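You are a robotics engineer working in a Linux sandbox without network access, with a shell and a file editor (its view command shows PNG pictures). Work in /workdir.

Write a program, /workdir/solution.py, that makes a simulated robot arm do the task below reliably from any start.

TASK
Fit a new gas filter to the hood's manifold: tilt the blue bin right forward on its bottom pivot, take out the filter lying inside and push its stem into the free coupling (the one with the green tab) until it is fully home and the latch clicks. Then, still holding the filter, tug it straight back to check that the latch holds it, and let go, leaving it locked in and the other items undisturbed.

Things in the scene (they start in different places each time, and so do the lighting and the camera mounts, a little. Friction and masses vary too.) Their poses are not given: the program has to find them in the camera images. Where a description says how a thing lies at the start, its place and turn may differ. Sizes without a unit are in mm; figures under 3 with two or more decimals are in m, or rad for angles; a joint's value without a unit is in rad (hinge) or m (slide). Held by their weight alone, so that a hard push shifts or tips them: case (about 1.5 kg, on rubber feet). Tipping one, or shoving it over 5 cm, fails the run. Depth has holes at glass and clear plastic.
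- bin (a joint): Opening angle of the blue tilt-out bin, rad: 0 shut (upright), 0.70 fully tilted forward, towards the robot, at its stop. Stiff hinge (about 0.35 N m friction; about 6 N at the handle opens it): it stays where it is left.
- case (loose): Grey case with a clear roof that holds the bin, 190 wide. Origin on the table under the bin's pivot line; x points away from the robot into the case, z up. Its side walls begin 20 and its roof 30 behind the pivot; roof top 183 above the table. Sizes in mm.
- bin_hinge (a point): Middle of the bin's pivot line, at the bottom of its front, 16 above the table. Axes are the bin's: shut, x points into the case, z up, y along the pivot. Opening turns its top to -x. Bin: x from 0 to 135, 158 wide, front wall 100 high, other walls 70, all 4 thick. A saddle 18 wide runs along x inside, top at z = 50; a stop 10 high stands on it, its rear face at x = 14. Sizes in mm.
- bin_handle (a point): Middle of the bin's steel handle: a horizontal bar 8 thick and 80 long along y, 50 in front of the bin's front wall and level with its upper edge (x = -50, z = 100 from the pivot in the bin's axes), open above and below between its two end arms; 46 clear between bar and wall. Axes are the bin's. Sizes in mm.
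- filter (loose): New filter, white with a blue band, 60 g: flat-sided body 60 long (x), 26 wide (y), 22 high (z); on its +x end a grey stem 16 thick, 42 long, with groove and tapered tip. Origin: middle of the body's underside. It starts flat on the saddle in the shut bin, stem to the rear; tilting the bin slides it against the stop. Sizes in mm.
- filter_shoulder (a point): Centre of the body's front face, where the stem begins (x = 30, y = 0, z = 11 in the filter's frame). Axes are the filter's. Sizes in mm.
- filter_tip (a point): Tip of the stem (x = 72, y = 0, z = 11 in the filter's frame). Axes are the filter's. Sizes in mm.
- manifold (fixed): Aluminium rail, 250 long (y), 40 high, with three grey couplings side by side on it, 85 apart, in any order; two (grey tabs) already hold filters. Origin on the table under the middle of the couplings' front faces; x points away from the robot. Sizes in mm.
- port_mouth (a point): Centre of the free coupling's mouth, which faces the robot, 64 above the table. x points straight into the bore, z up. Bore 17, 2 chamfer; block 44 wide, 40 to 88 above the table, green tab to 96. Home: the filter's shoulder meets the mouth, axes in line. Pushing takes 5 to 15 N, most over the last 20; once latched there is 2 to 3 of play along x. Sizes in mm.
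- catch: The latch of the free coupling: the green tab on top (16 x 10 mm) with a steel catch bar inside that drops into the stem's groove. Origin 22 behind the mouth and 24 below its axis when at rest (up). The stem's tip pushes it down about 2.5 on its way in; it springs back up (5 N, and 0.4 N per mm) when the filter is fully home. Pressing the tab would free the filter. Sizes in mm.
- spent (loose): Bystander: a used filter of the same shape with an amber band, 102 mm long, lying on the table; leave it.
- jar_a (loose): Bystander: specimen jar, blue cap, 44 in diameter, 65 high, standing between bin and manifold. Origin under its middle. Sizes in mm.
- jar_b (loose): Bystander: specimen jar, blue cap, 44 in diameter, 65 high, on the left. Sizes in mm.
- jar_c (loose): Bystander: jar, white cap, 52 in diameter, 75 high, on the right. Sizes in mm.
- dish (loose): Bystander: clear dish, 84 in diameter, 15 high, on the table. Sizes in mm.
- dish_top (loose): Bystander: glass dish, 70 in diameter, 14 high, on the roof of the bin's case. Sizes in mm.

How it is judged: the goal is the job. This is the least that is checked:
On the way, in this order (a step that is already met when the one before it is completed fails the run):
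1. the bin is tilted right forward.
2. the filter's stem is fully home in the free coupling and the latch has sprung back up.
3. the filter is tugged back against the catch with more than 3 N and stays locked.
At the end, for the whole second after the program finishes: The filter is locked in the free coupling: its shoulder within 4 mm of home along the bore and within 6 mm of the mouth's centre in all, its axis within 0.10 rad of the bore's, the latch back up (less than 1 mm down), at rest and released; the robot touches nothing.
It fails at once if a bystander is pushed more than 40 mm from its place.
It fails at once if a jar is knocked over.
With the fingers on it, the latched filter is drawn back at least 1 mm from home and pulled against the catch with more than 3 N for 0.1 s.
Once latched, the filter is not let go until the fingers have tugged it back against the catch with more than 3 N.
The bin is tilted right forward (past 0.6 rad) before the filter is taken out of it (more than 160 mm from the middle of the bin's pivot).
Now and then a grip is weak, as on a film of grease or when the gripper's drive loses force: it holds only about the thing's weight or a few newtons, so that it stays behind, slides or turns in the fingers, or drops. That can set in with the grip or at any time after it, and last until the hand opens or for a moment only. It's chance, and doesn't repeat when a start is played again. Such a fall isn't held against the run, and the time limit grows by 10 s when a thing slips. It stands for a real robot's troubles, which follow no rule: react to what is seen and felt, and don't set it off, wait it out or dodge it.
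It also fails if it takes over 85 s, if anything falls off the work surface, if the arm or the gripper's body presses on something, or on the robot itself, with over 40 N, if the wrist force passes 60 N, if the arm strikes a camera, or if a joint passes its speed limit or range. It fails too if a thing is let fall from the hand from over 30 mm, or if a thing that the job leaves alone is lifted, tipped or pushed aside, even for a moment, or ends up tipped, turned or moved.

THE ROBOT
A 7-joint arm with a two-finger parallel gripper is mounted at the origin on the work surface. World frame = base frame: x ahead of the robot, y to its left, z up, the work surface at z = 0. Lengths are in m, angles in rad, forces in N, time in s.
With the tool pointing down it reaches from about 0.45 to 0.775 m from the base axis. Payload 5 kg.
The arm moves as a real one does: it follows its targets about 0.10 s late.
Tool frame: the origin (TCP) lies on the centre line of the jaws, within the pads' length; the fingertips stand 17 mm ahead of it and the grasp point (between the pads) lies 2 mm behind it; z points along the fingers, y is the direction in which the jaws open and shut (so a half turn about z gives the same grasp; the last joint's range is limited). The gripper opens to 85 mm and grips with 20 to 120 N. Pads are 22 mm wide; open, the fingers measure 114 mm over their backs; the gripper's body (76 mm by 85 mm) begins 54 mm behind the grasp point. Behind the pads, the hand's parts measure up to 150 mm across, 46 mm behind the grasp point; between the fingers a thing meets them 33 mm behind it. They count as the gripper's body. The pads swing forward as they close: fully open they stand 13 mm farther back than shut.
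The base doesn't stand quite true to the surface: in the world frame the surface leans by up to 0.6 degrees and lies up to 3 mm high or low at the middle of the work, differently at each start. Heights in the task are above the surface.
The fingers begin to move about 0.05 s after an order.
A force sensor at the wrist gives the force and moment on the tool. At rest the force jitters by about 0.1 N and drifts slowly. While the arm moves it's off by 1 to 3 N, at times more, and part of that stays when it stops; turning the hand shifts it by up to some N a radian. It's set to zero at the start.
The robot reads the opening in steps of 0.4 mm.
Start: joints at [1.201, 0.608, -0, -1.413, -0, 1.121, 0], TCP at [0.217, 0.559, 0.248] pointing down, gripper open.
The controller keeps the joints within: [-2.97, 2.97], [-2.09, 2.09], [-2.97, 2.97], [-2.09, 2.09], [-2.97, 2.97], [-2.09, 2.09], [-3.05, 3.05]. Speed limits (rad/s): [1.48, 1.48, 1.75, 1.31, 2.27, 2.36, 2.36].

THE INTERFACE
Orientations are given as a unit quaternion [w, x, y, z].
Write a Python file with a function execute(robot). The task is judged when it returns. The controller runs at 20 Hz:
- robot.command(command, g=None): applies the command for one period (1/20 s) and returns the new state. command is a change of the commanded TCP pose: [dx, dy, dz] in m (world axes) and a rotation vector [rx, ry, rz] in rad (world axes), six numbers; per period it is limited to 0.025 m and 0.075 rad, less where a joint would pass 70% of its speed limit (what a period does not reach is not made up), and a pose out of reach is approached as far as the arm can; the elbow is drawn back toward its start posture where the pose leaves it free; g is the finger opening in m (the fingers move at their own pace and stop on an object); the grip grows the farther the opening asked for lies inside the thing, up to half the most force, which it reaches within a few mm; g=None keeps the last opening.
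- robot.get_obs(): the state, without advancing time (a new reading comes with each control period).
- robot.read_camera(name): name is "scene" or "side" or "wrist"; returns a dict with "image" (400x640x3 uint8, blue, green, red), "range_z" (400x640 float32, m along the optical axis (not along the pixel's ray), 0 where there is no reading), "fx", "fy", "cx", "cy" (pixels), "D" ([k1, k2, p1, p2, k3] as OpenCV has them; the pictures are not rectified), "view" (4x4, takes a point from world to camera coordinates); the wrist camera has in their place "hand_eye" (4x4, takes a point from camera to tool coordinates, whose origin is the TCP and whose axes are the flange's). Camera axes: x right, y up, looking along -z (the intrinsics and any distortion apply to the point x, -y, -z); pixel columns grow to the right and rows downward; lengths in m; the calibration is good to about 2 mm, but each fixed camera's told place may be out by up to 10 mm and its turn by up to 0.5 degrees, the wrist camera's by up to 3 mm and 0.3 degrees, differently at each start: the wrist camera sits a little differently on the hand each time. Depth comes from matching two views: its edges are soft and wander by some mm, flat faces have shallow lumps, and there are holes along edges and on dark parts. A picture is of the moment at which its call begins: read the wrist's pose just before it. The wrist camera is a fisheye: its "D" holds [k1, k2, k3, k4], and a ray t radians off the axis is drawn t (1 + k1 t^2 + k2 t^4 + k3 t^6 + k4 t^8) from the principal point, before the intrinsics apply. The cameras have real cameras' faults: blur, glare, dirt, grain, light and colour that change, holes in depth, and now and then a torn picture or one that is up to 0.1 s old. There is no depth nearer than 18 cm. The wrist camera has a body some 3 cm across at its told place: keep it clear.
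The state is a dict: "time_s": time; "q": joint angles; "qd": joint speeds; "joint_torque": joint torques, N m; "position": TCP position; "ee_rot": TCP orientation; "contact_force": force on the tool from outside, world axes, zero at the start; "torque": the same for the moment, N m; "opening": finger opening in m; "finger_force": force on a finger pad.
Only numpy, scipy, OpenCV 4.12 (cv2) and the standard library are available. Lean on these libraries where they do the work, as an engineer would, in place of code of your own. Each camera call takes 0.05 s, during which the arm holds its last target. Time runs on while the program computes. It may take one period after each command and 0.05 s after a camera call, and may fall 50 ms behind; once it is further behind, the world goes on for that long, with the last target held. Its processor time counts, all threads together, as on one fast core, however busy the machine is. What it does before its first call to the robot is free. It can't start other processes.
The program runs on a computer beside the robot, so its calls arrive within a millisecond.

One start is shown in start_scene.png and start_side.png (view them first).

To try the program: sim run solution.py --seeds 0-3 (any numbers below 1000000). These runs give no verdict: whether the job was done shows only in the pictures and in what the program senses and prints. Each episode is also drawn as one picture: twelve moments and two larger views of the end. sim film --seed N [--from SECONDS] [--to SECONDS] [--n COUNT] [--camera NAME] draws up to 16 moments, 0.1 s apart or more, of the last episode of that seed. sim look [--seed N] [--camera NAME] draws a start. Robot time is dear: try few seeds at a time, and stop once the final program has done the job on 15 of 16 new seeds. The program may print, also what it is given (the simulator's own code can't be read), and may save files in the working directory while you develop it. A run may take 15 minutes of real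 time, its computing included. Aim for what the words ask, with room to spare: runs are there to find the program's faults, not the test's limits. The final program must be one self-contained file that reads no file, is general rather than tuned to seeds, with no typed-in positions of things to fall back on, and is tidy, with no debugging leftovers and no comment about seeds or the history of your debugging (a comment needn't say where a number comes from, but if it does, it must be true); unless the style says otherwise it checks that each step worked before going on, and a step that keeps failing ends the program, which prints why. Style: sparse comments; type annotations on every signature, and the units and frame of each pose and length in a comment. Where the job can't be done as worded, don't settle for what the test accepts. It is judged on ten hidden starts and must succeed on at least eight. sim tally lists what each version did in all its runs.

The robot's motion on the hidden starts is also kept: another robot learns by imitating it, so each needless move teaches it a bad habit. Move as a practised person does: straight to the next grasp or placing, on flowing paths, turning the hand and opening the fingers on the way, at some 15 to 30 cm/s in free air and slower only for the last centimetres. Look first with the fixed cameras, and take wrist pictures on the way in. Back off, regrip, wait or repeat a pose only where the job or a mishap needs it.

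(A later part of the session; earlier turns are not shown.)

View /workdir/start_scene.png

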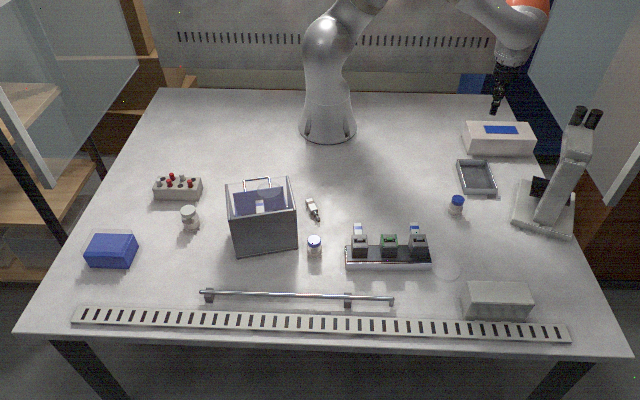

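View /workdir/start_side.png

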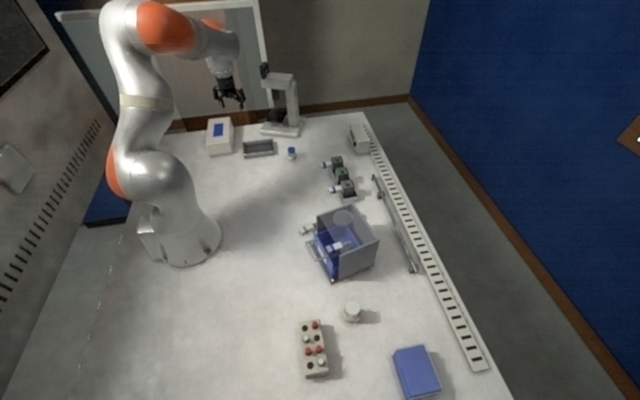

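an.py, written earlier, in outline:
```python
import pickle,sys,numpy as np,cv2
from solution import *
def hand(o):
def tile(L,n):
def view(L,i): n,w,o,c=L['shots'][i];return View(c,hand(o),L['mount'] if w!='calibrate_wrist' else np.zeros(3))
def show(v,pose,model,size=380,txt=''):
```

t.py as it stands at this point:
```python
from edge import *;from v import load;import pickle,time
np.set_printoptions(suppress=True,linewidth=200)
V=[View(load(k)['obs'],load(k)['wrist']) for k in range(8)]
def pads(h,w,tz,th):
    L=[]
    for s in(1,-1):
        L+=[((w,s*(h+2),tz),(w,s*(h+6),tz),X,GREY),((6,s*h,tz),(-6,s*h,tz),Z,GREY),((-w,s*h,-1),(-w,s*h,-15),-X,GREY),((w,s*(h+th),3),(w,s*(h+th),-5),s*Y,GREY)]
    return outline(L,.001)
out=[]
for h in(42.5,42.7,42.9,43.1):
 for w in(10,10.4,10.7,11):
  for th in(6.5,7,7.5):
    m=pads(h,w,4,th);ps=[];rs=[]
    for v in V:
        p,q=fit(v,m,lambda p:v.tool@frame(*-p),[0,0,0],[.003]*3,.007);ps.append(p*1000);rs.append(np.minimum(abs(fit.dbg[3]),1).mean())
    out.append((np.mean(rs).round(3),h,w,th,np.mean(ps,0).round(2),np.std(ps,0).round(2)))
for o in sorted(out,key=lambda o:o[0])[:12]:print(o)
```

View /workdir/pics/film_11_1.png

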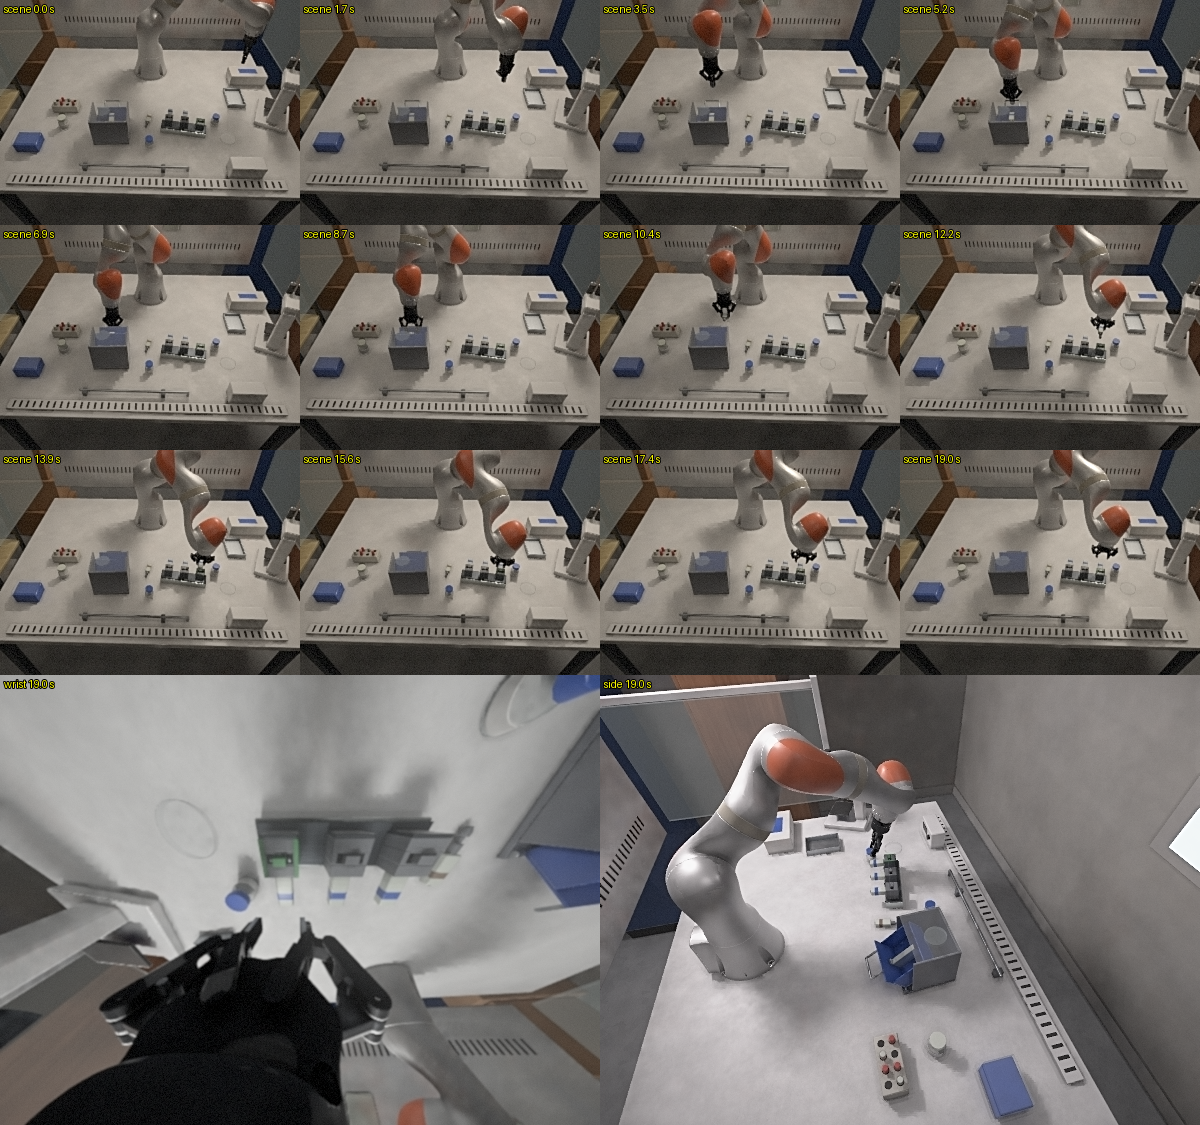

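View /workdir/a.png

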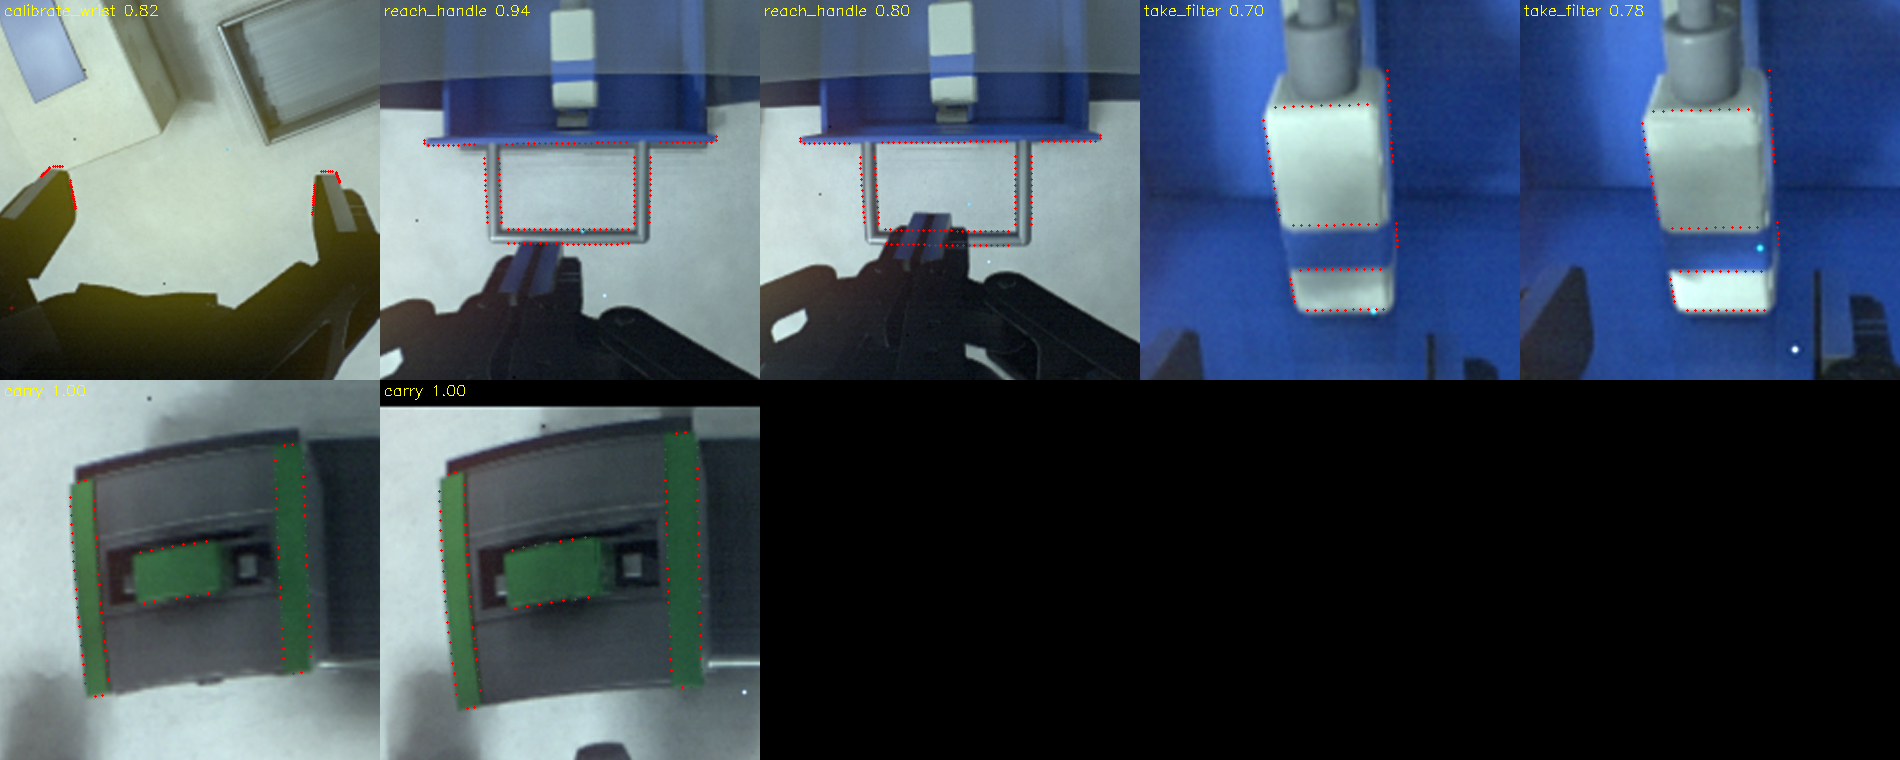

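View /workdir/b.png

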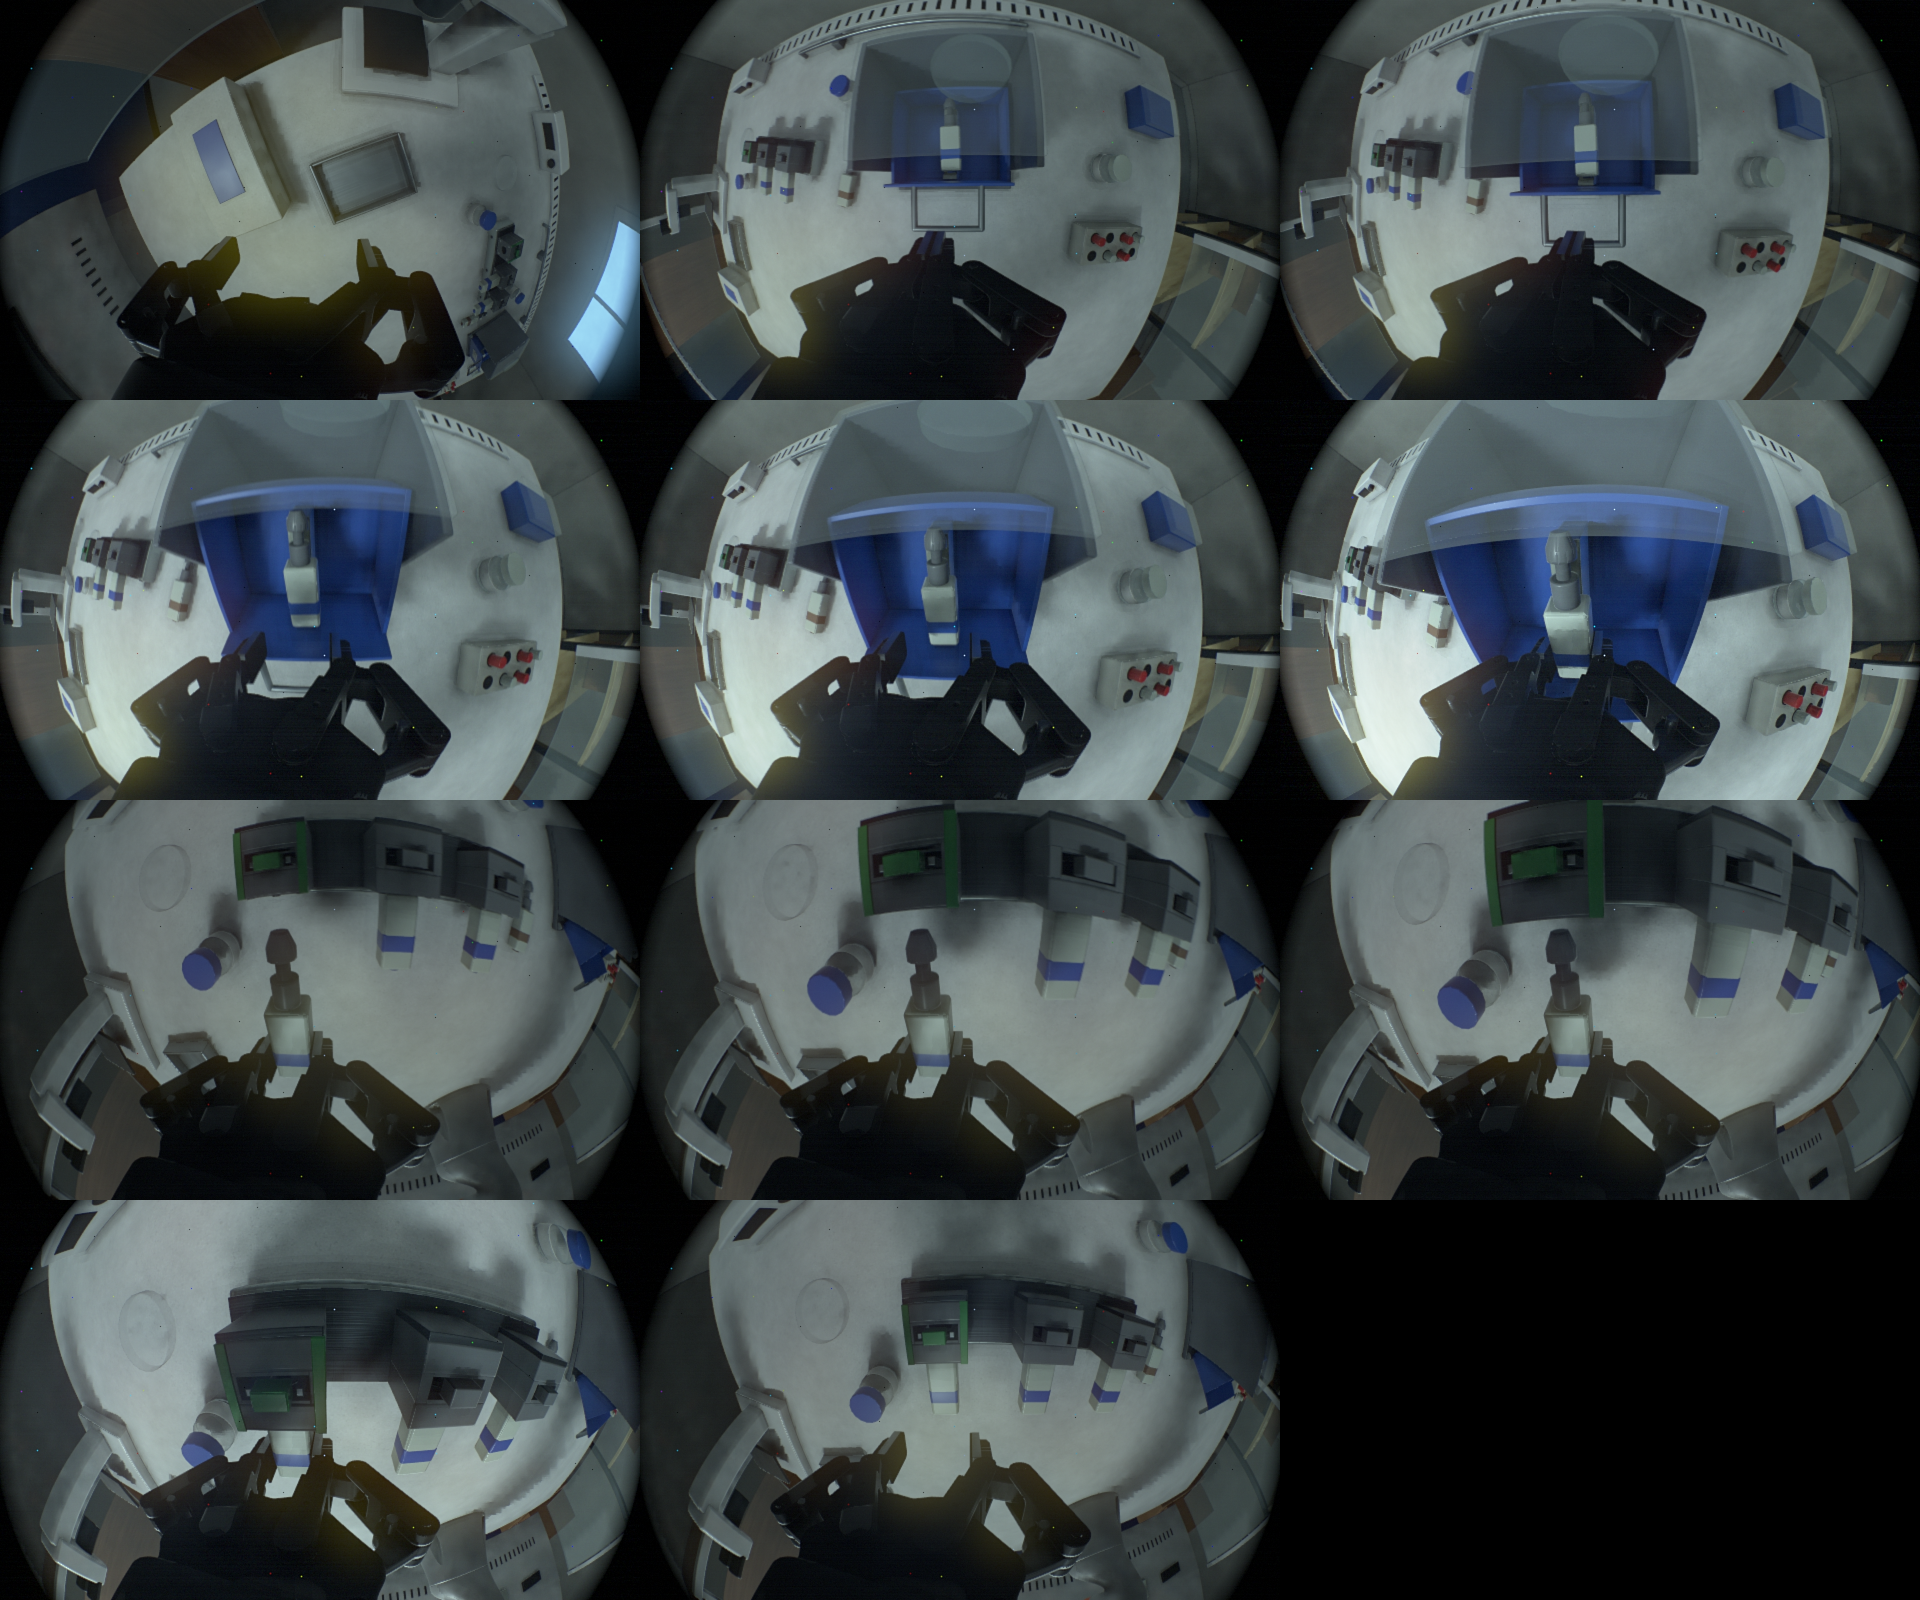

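```bash
cd /workdir; cat > t.py <<'E'
from an import *;import glob
L=pickle.load(open(glob.glob('data/r*')[0],'rb'));R=[]
def ortho(v,T,z,res=.0001):
    X,Y=np.meshgrid(np.arange(.08,-.035,-res),np.arange(.02,-.02,-res),indexing='ij')
    uv=v.pixels(T,np.stack([X,Y,X*0+z],-1).reshape(-1,3)).reshape(*X.shape,2).astype(np.float32)
    im=cv2.convertScaleAbs(cv2.remap(v.shot['image'],uv,None,cv2.INTER_CUBIC),alpha=1.9);im[::50,::5]=(0,255,255);im[::5,::50]=(0,255,255);return im
for i,z in((7,0),(10,0),(10,.011),(7,.011)):
    v=view(L,i);R.append(ortho(v,v.hand@L['job']['held'],z))
print(v.eye(v.hand@L['job']['held']))
cv2.imwrite('a.png',np.hstack(R))
trace(L,['take_filter','carry'],L['job']['hinge'],2)
E
python3 t.py
```

View /workdir/a.png

```text
[ 0.1 -0.   0.1]
take_f 6.98 [ -89.4   -0.2   38.2    0.2 -151.3   -0.8] lag [1.9 0.2 0.2] F [4.6 0.2 7.5] M [  -1.4 -105.8    0.4] 0.0 4
take_f 7.08 [ -87.8   -0.1   38.7    0.  -150.2   -0.2] lag [0.4 0.1 1.9] F [-0.4  0.2 -0.3] M [ 1.1 15.   0.4] 0.0 0
take_f 7.18 [ -87.6    0.1   41.5    0.  -149.9    0.1] lag [-0.9 -0.1  6.8] F [-0.9  0.3 -1.9] M [ 0.7 15.7 -1.4] 0.0 0
take_f 7.28 [ -88.9    0.1   49.7    0.  -149.6    0.3] lag [-1.7 -0.1 12.3] F [-0.5 -0.8 -1.6] M [ 1.3 17.9 -0.3] 0.0 0
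take_f 7.38 [ -90.7    0.    62.7    0.  -149.8    0.2] lag [-2.  -0.  13.4] F [-1.3 -0.2 -0.2] M [ 0.1 17.4 -0.3] 0.0 0
take_f 7.48 [ -92.7   -0.    77.     0.  -150.1    0.1] lag [-1.3  0.  13.8] F [-0.6 -0.   0.3] M [ 1.2 16.9 -0.3] 0.0 0
take_f 7.58 [ -93.2   -0.    91.3    0.1 -155.8    0. ] lag [ 2.6  0.  12.2] F [-1.5  0.2  0.5] M [ 0.9 20.8  0.4] 0.0 0
take_f 7.68 [ -88.    -0.1  102.6    0.2 -179.9   -0.3] lag [10.7  0.1  5.8] F [-1.7 -1.1  1.7] M [ 0.  23.8 -2. ] 6.0 0
take_f 7.78 [ -76.3    0.   108.5    0.3 -223.7    0. ] lag [12.2 -0.   4.7] F [-1.3 -0.8  0.9] M [ 0.8 24.9 -0.4] 20.7 0
take_f 7.88 [ -63.3    0.1  113.3    0.3 -271.6    0.2] lag [12.7 -0.1  4.7] F [-0.8  0.4 -0.3] M [ 1.  30.5 -1.6] 35.7 0
take_f 7.98 [ -50.4    0.1  117.8    0.2 -318.7    0.2] lag [ 9.9 -0.1  1.8] F [-0.8  0.2  1.5] M [ 0.4 30.1 -0.4] 47.8 0
take_f 8.13 [ -39.5   -0.4  117.3    1.9 -352.5   -1.5] lag [ 6.5 -0.8 -8.7] F [-1.3  0.3  2. ] M [ 0.6 38.2  0.4] 48.1 0
take_f 8.28 [ -31.    -1.4  105.4   13.  -362.5   -8.3] lag [ 2.6 -0.3 -4.8] F [-0.9  0.3 -0.1] M [ 1.7 37.5 -1.3] 48.1 0
take_f 8.38 [ -28.3   -1.7  100.2   14.9 -364.1   -9.6] lag [ 2.5 -0.1 -5.6] F [-0.9  0.1  0.5] M [ 1.4 39.4  0.7] 48.1 0
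take_f 8.48 [ -25.6   -1.8   94.2   16.2 -364.6  -10.3] lag [ 2.6 -0.1 -5.9] F [-0.5  0.4 -0.3] M [-0.2 39.1 -1. ] 48.1 0
take_f 8.58 [ -22.8   -1.9   87.8   17.6 -365.   -10.9] lag [ 2.6 -0.2 -6.1] F [-0.6  0.6 -0.4] M [ 1.2 40.9 -0.7] 48.1 0
take_f 8.68 [ -20.1   -2.1   81.6   18.6 -365.4  -11.4] lag [ 2.6 -0.1 -6. ] F [-0.7  0.1 -0.4] M [ 0.  39.6 -0. ] 48.1 0
take_f 8.78 [ -17.6   -2.3   75.7   19.6 -365.7  -11.9] lag [ 1.4 -0.  -3.2] F [-0.1  0.1 -1.2] M [-0.1 39.   0.3] 48.1 0
take_f 8.88 [ -16.4   -2.2   72.9   20.1 -365.7  -11.9] lag [ 0.3 -0.1 -0.4] F [-0.7 -0.1 -0.6] M [ 1.1 39.3  0.1] 42.1 0
take_f 8.98 [ -16.2   -2.2   72.6   20.3 -365.8  -12.1] lag [ 0. -0. -0.] F [-0.9  0.2 -0.2] M [ 1.4 39.6 -0.7] 27.1 0
take_f 9.08 [ -16.2   -2.3   72.7   20.3 -365.9  -12.1] lag [ 0.  -0.  -0.1] F [-5.3  1.1  8.7] M [23.3 65.8  7.4] 25.2 58
carry 9.23 [ -16.2   -2.3   72.7   20.3 -365.9  -12.1] lag [-1.2 -0.   1.1] F [-2.5  0.9  5. ] M [18.3 44.   4.2] 25.2 58
carry 9.33 [ -18.    -2.2   74.5   20.4 -366.2  -12.3] lag [-4.  -0.1  3.7] F [2.8 0.2 0.4] M [  5.4 -30.8  -0.5] 24.8 59
carry 9.43 [ -21.9   -2.4   78.8   20.5 -366.8  -12.7] lag [-4.9  0.1  4.2] F [5.4 0.4 2.5] M [   7.9 -100.5   -1.8] 24.8 59
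carry 9.53 [ -27.2   -2.3   83.5   20.4 -366.   -12.1] lag [-5.9 -0.1  6. ] F [-0.8  0.4 -1.4] M [ 1.9 44.7  0.8] 24.8 59
carry 9.63 [ -33.8   -2.3   90.2   20.3 -365.8  -12. ] lag [-8.3 -0.1  8.8] F [-0.5 -0.1 -1.5] M [ 2.6 42.9 -0.4] 24.8 59
carry 9.73 [ -42.8   -2.3   99.6   19.9 -364.2  -11.9] lag [-9.7  1.7 10.7] F [-0.6 -0.9 -1.3] M [-3.8 46.2 -1.8] 24.8 59
carry 9.83 [ -53.3    0.2  110.8   18.  -344.5  -10.5] lag [-8.6  5.1 10.3] F [-1.7 -1.  -0. ] M [-3.2 48.6 -1.6] 24.8 59
carry 9.93 [ -62.1    5.9  120.9   14.8 -302.6   -8.2] lag [-7.6  7.2  9.3] F [-1.1 -0.5 -1.1] M [-2.7 41.2 -2.9] 24.8 59
carry 10.03 [ -70.4   14.4  130.6   10.3 -241.9   -4.3] lag [-8.4 10.7 10.1] F [-0.7 -1.3 -0.8] M [-4.9 33.5 -2.7] 24.8 59
carry 10.13 [ -78.3   26.4  140.3    5.6 -173.2   -1.3] lag [-5.7 12.5  6.2] F [-0.1 -0.6  1. ] M [-1.6 25.2 -1.5] 24.8 59
carry 10.23 [ -83.5   40.3  146.1    2.2 -117.9    0.1] lag [-2.8 15.5  2.3] F [-0.7 -1.   1.8] M [-4.4 17.1 -1.1] 24.8 59
carry 10.33 [-85.6  57.4 147.9   0.4 -74.2   0.6] lag [-0.6 20.2 -0.5] F [-0.2 -2.1 -0.1] M [-7.7 13.4 -0.8] 24.8 59
carry 10.43 [-86.   79.6 147.2  -0.2 -31.9   1. ] lag [-0.2 24.3 -1.2] F [-0.9 -0.9  0.6] M [-5.   7.1  0.5] 24.8 59
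carry 10.53 [-85.9 105.5 145.9  -0.3  13.9   1.2] lag [ 0.3 25.  -1.2] F [-0.7 -0.6 -1. ] M [ 0.2  1.1 -0.7] 24.8 59
carry 10.63 [-85.1 132.  144.5  -2.9  56.8   1.1] lag [ 1.1 25.5 -1.3] F [-0.3 -0.4 -1.3] M [-0.1 -4.3  0. ] 24.8 59
carry 10.73 [-83.5 158.7 143.1  -9.   94.3   0.9] lag [ 2.  25.6 -1.4] F [-1.2 -0.2 -0.9] M [ -0.4 -10.3  -0.8] 24.8 59
carry 10.83 [-81.  185.5 141.7 -18.8 125.9   0.7] lag [ 2.8 25.2 -1.4] F [-1.8  1.7  0.1] M [  0.7 -12.6  -0.2] 24.8 59
carry 10.93 [-77.5 212.1 140.2 -32.1 151.3   0.5] lag [ 3.8 25.5 -1.4] F [-0.2  0.5  0.6] M [ -0.5 -15.   -0.1] 24.8 59
carry 11.03 [-73.2 238.7 138.6 -48.8 170.9   0.4] lag [ 4.3 25.7 -1.5] F [-1.5 -0.8  0.6] M [ -1.6 -18.3  -0.1] 24.8 59
carry 11.13 [-68.4 265.4 137.1 -67.4 187.7   0.3] lag [ 4.5 26.1 -1.5] F [-0.8  0.2 -0.8] M [ -2.1 -21.2  -0.8] 24.8 59
carry 11.23 [-63.5 292.6 135.5 -86.5 204.2   0.3] lag [ 4.5 26.3 -1.5] F [-0.6  0.8 -0. ] M [ -0.9 -21.9   0.5] 24.8 59
carry 11.33 [ -58.5  319.9  133.9 -105.8  220.7    0.3] lag [ 4.4 25.4 -1.5] F [-0.5  1.7 -0.3] M [ -0.6 -26.3  -0.6] 24.8 59
carry 11.43 [ -53.6  346.7  132.3 -124.7  236.9    0.2] lag [ 4.4 25.5 -1.5] F [-1.2 -0.7 -1.3] M [ -3.  -27.3  -1.4] 24.8 59
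carry 11.53 [ -48.7  373.6  130.7 -143.8  253.2    0.2] lag [ 4.4 25.8 -1.5] F [-0.7 -1.  -0.5] M [ -5.4 -26.6  -0.2] 24.8 59
carry 11.63 [ -43.7  400.8  129.1 -163.   269.7    0.2] lag [ 4.5 26.  -1.5] F [-1.6 -0.2 -0.5] M [ -4.8 -30.4   0.4] 24.8 59
carry 11.73 [ -38.8  427.8  127.5 -181.9  286.     0.3] lag [ 4.3 25.2 -1.5] F [-0.4 -0.6 -0.3] M [ -5.5 -32.1  -0.6] 24.8 59
carry 11.83 [ -34.2  453.5  126.  -199.8  301.5    0.3] lag [ 3.7 20.7 -1.9] F [-0.2  1.1  0.9] M [ -0.4 -35.   -2.8] 24.8 59
carry 11.93 [ -30.2  474.1  123.4 -214.   313.9    0.5] lag [ 3.3 13.5 -5.2] F [0.1 1.4 1.1] M [  2.3 -34.5  -4.1] 24.8 59
carry 12.03 [ -26.7  487.4  117.4 -223.4  322.1    0.5] lag [ 3.1  7.7 -8.5] F [0.1 1.1 0.5] M [ -1.  -36.5  -2.6] 24.8 59
carry 12.13 [ -23.4  494.9  107.8 -229.2  326.9    0.4] lag [  3.3   3.5 -12.7] F [-0.4  1.2  0.3] M [ -2.9 -33.3  -1.3] 24.8 59
carry 12.28 [ -20.   498.6   92.6 -230.6  329.6    0.1] lag [  0.9   1.4 -12.4] F [-0.4 -0.1  1. ] M [ -9.2 -34.9  -0.5] 24.8 59
carry 12.38 [ -19.   500.1   79.4 -224.1  329.6    0.2] lag [  0.8   1.5 -13.9] F [-0.2 -0.1 -0.5] M [ -8.9 -37.    0.1] 24.8 59
carry 12.53 [ -18.1  501.9   61.3 -214.8  330.4   -0.3] lag [ 0.7  0.8 -6.2] F [-0.9  0.  -0.7] M [ -9.2 -35.3  -0.2] 24.8 59
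carry 12.63 [ -17.5  502.7   55.2 -212.8  330.1   -0. ] lag [ 0.3  0.4 -3.5] F [-0.5  0.3 -0.8] M [ -6.8 -39.9  -1.1] 24.8 59
```

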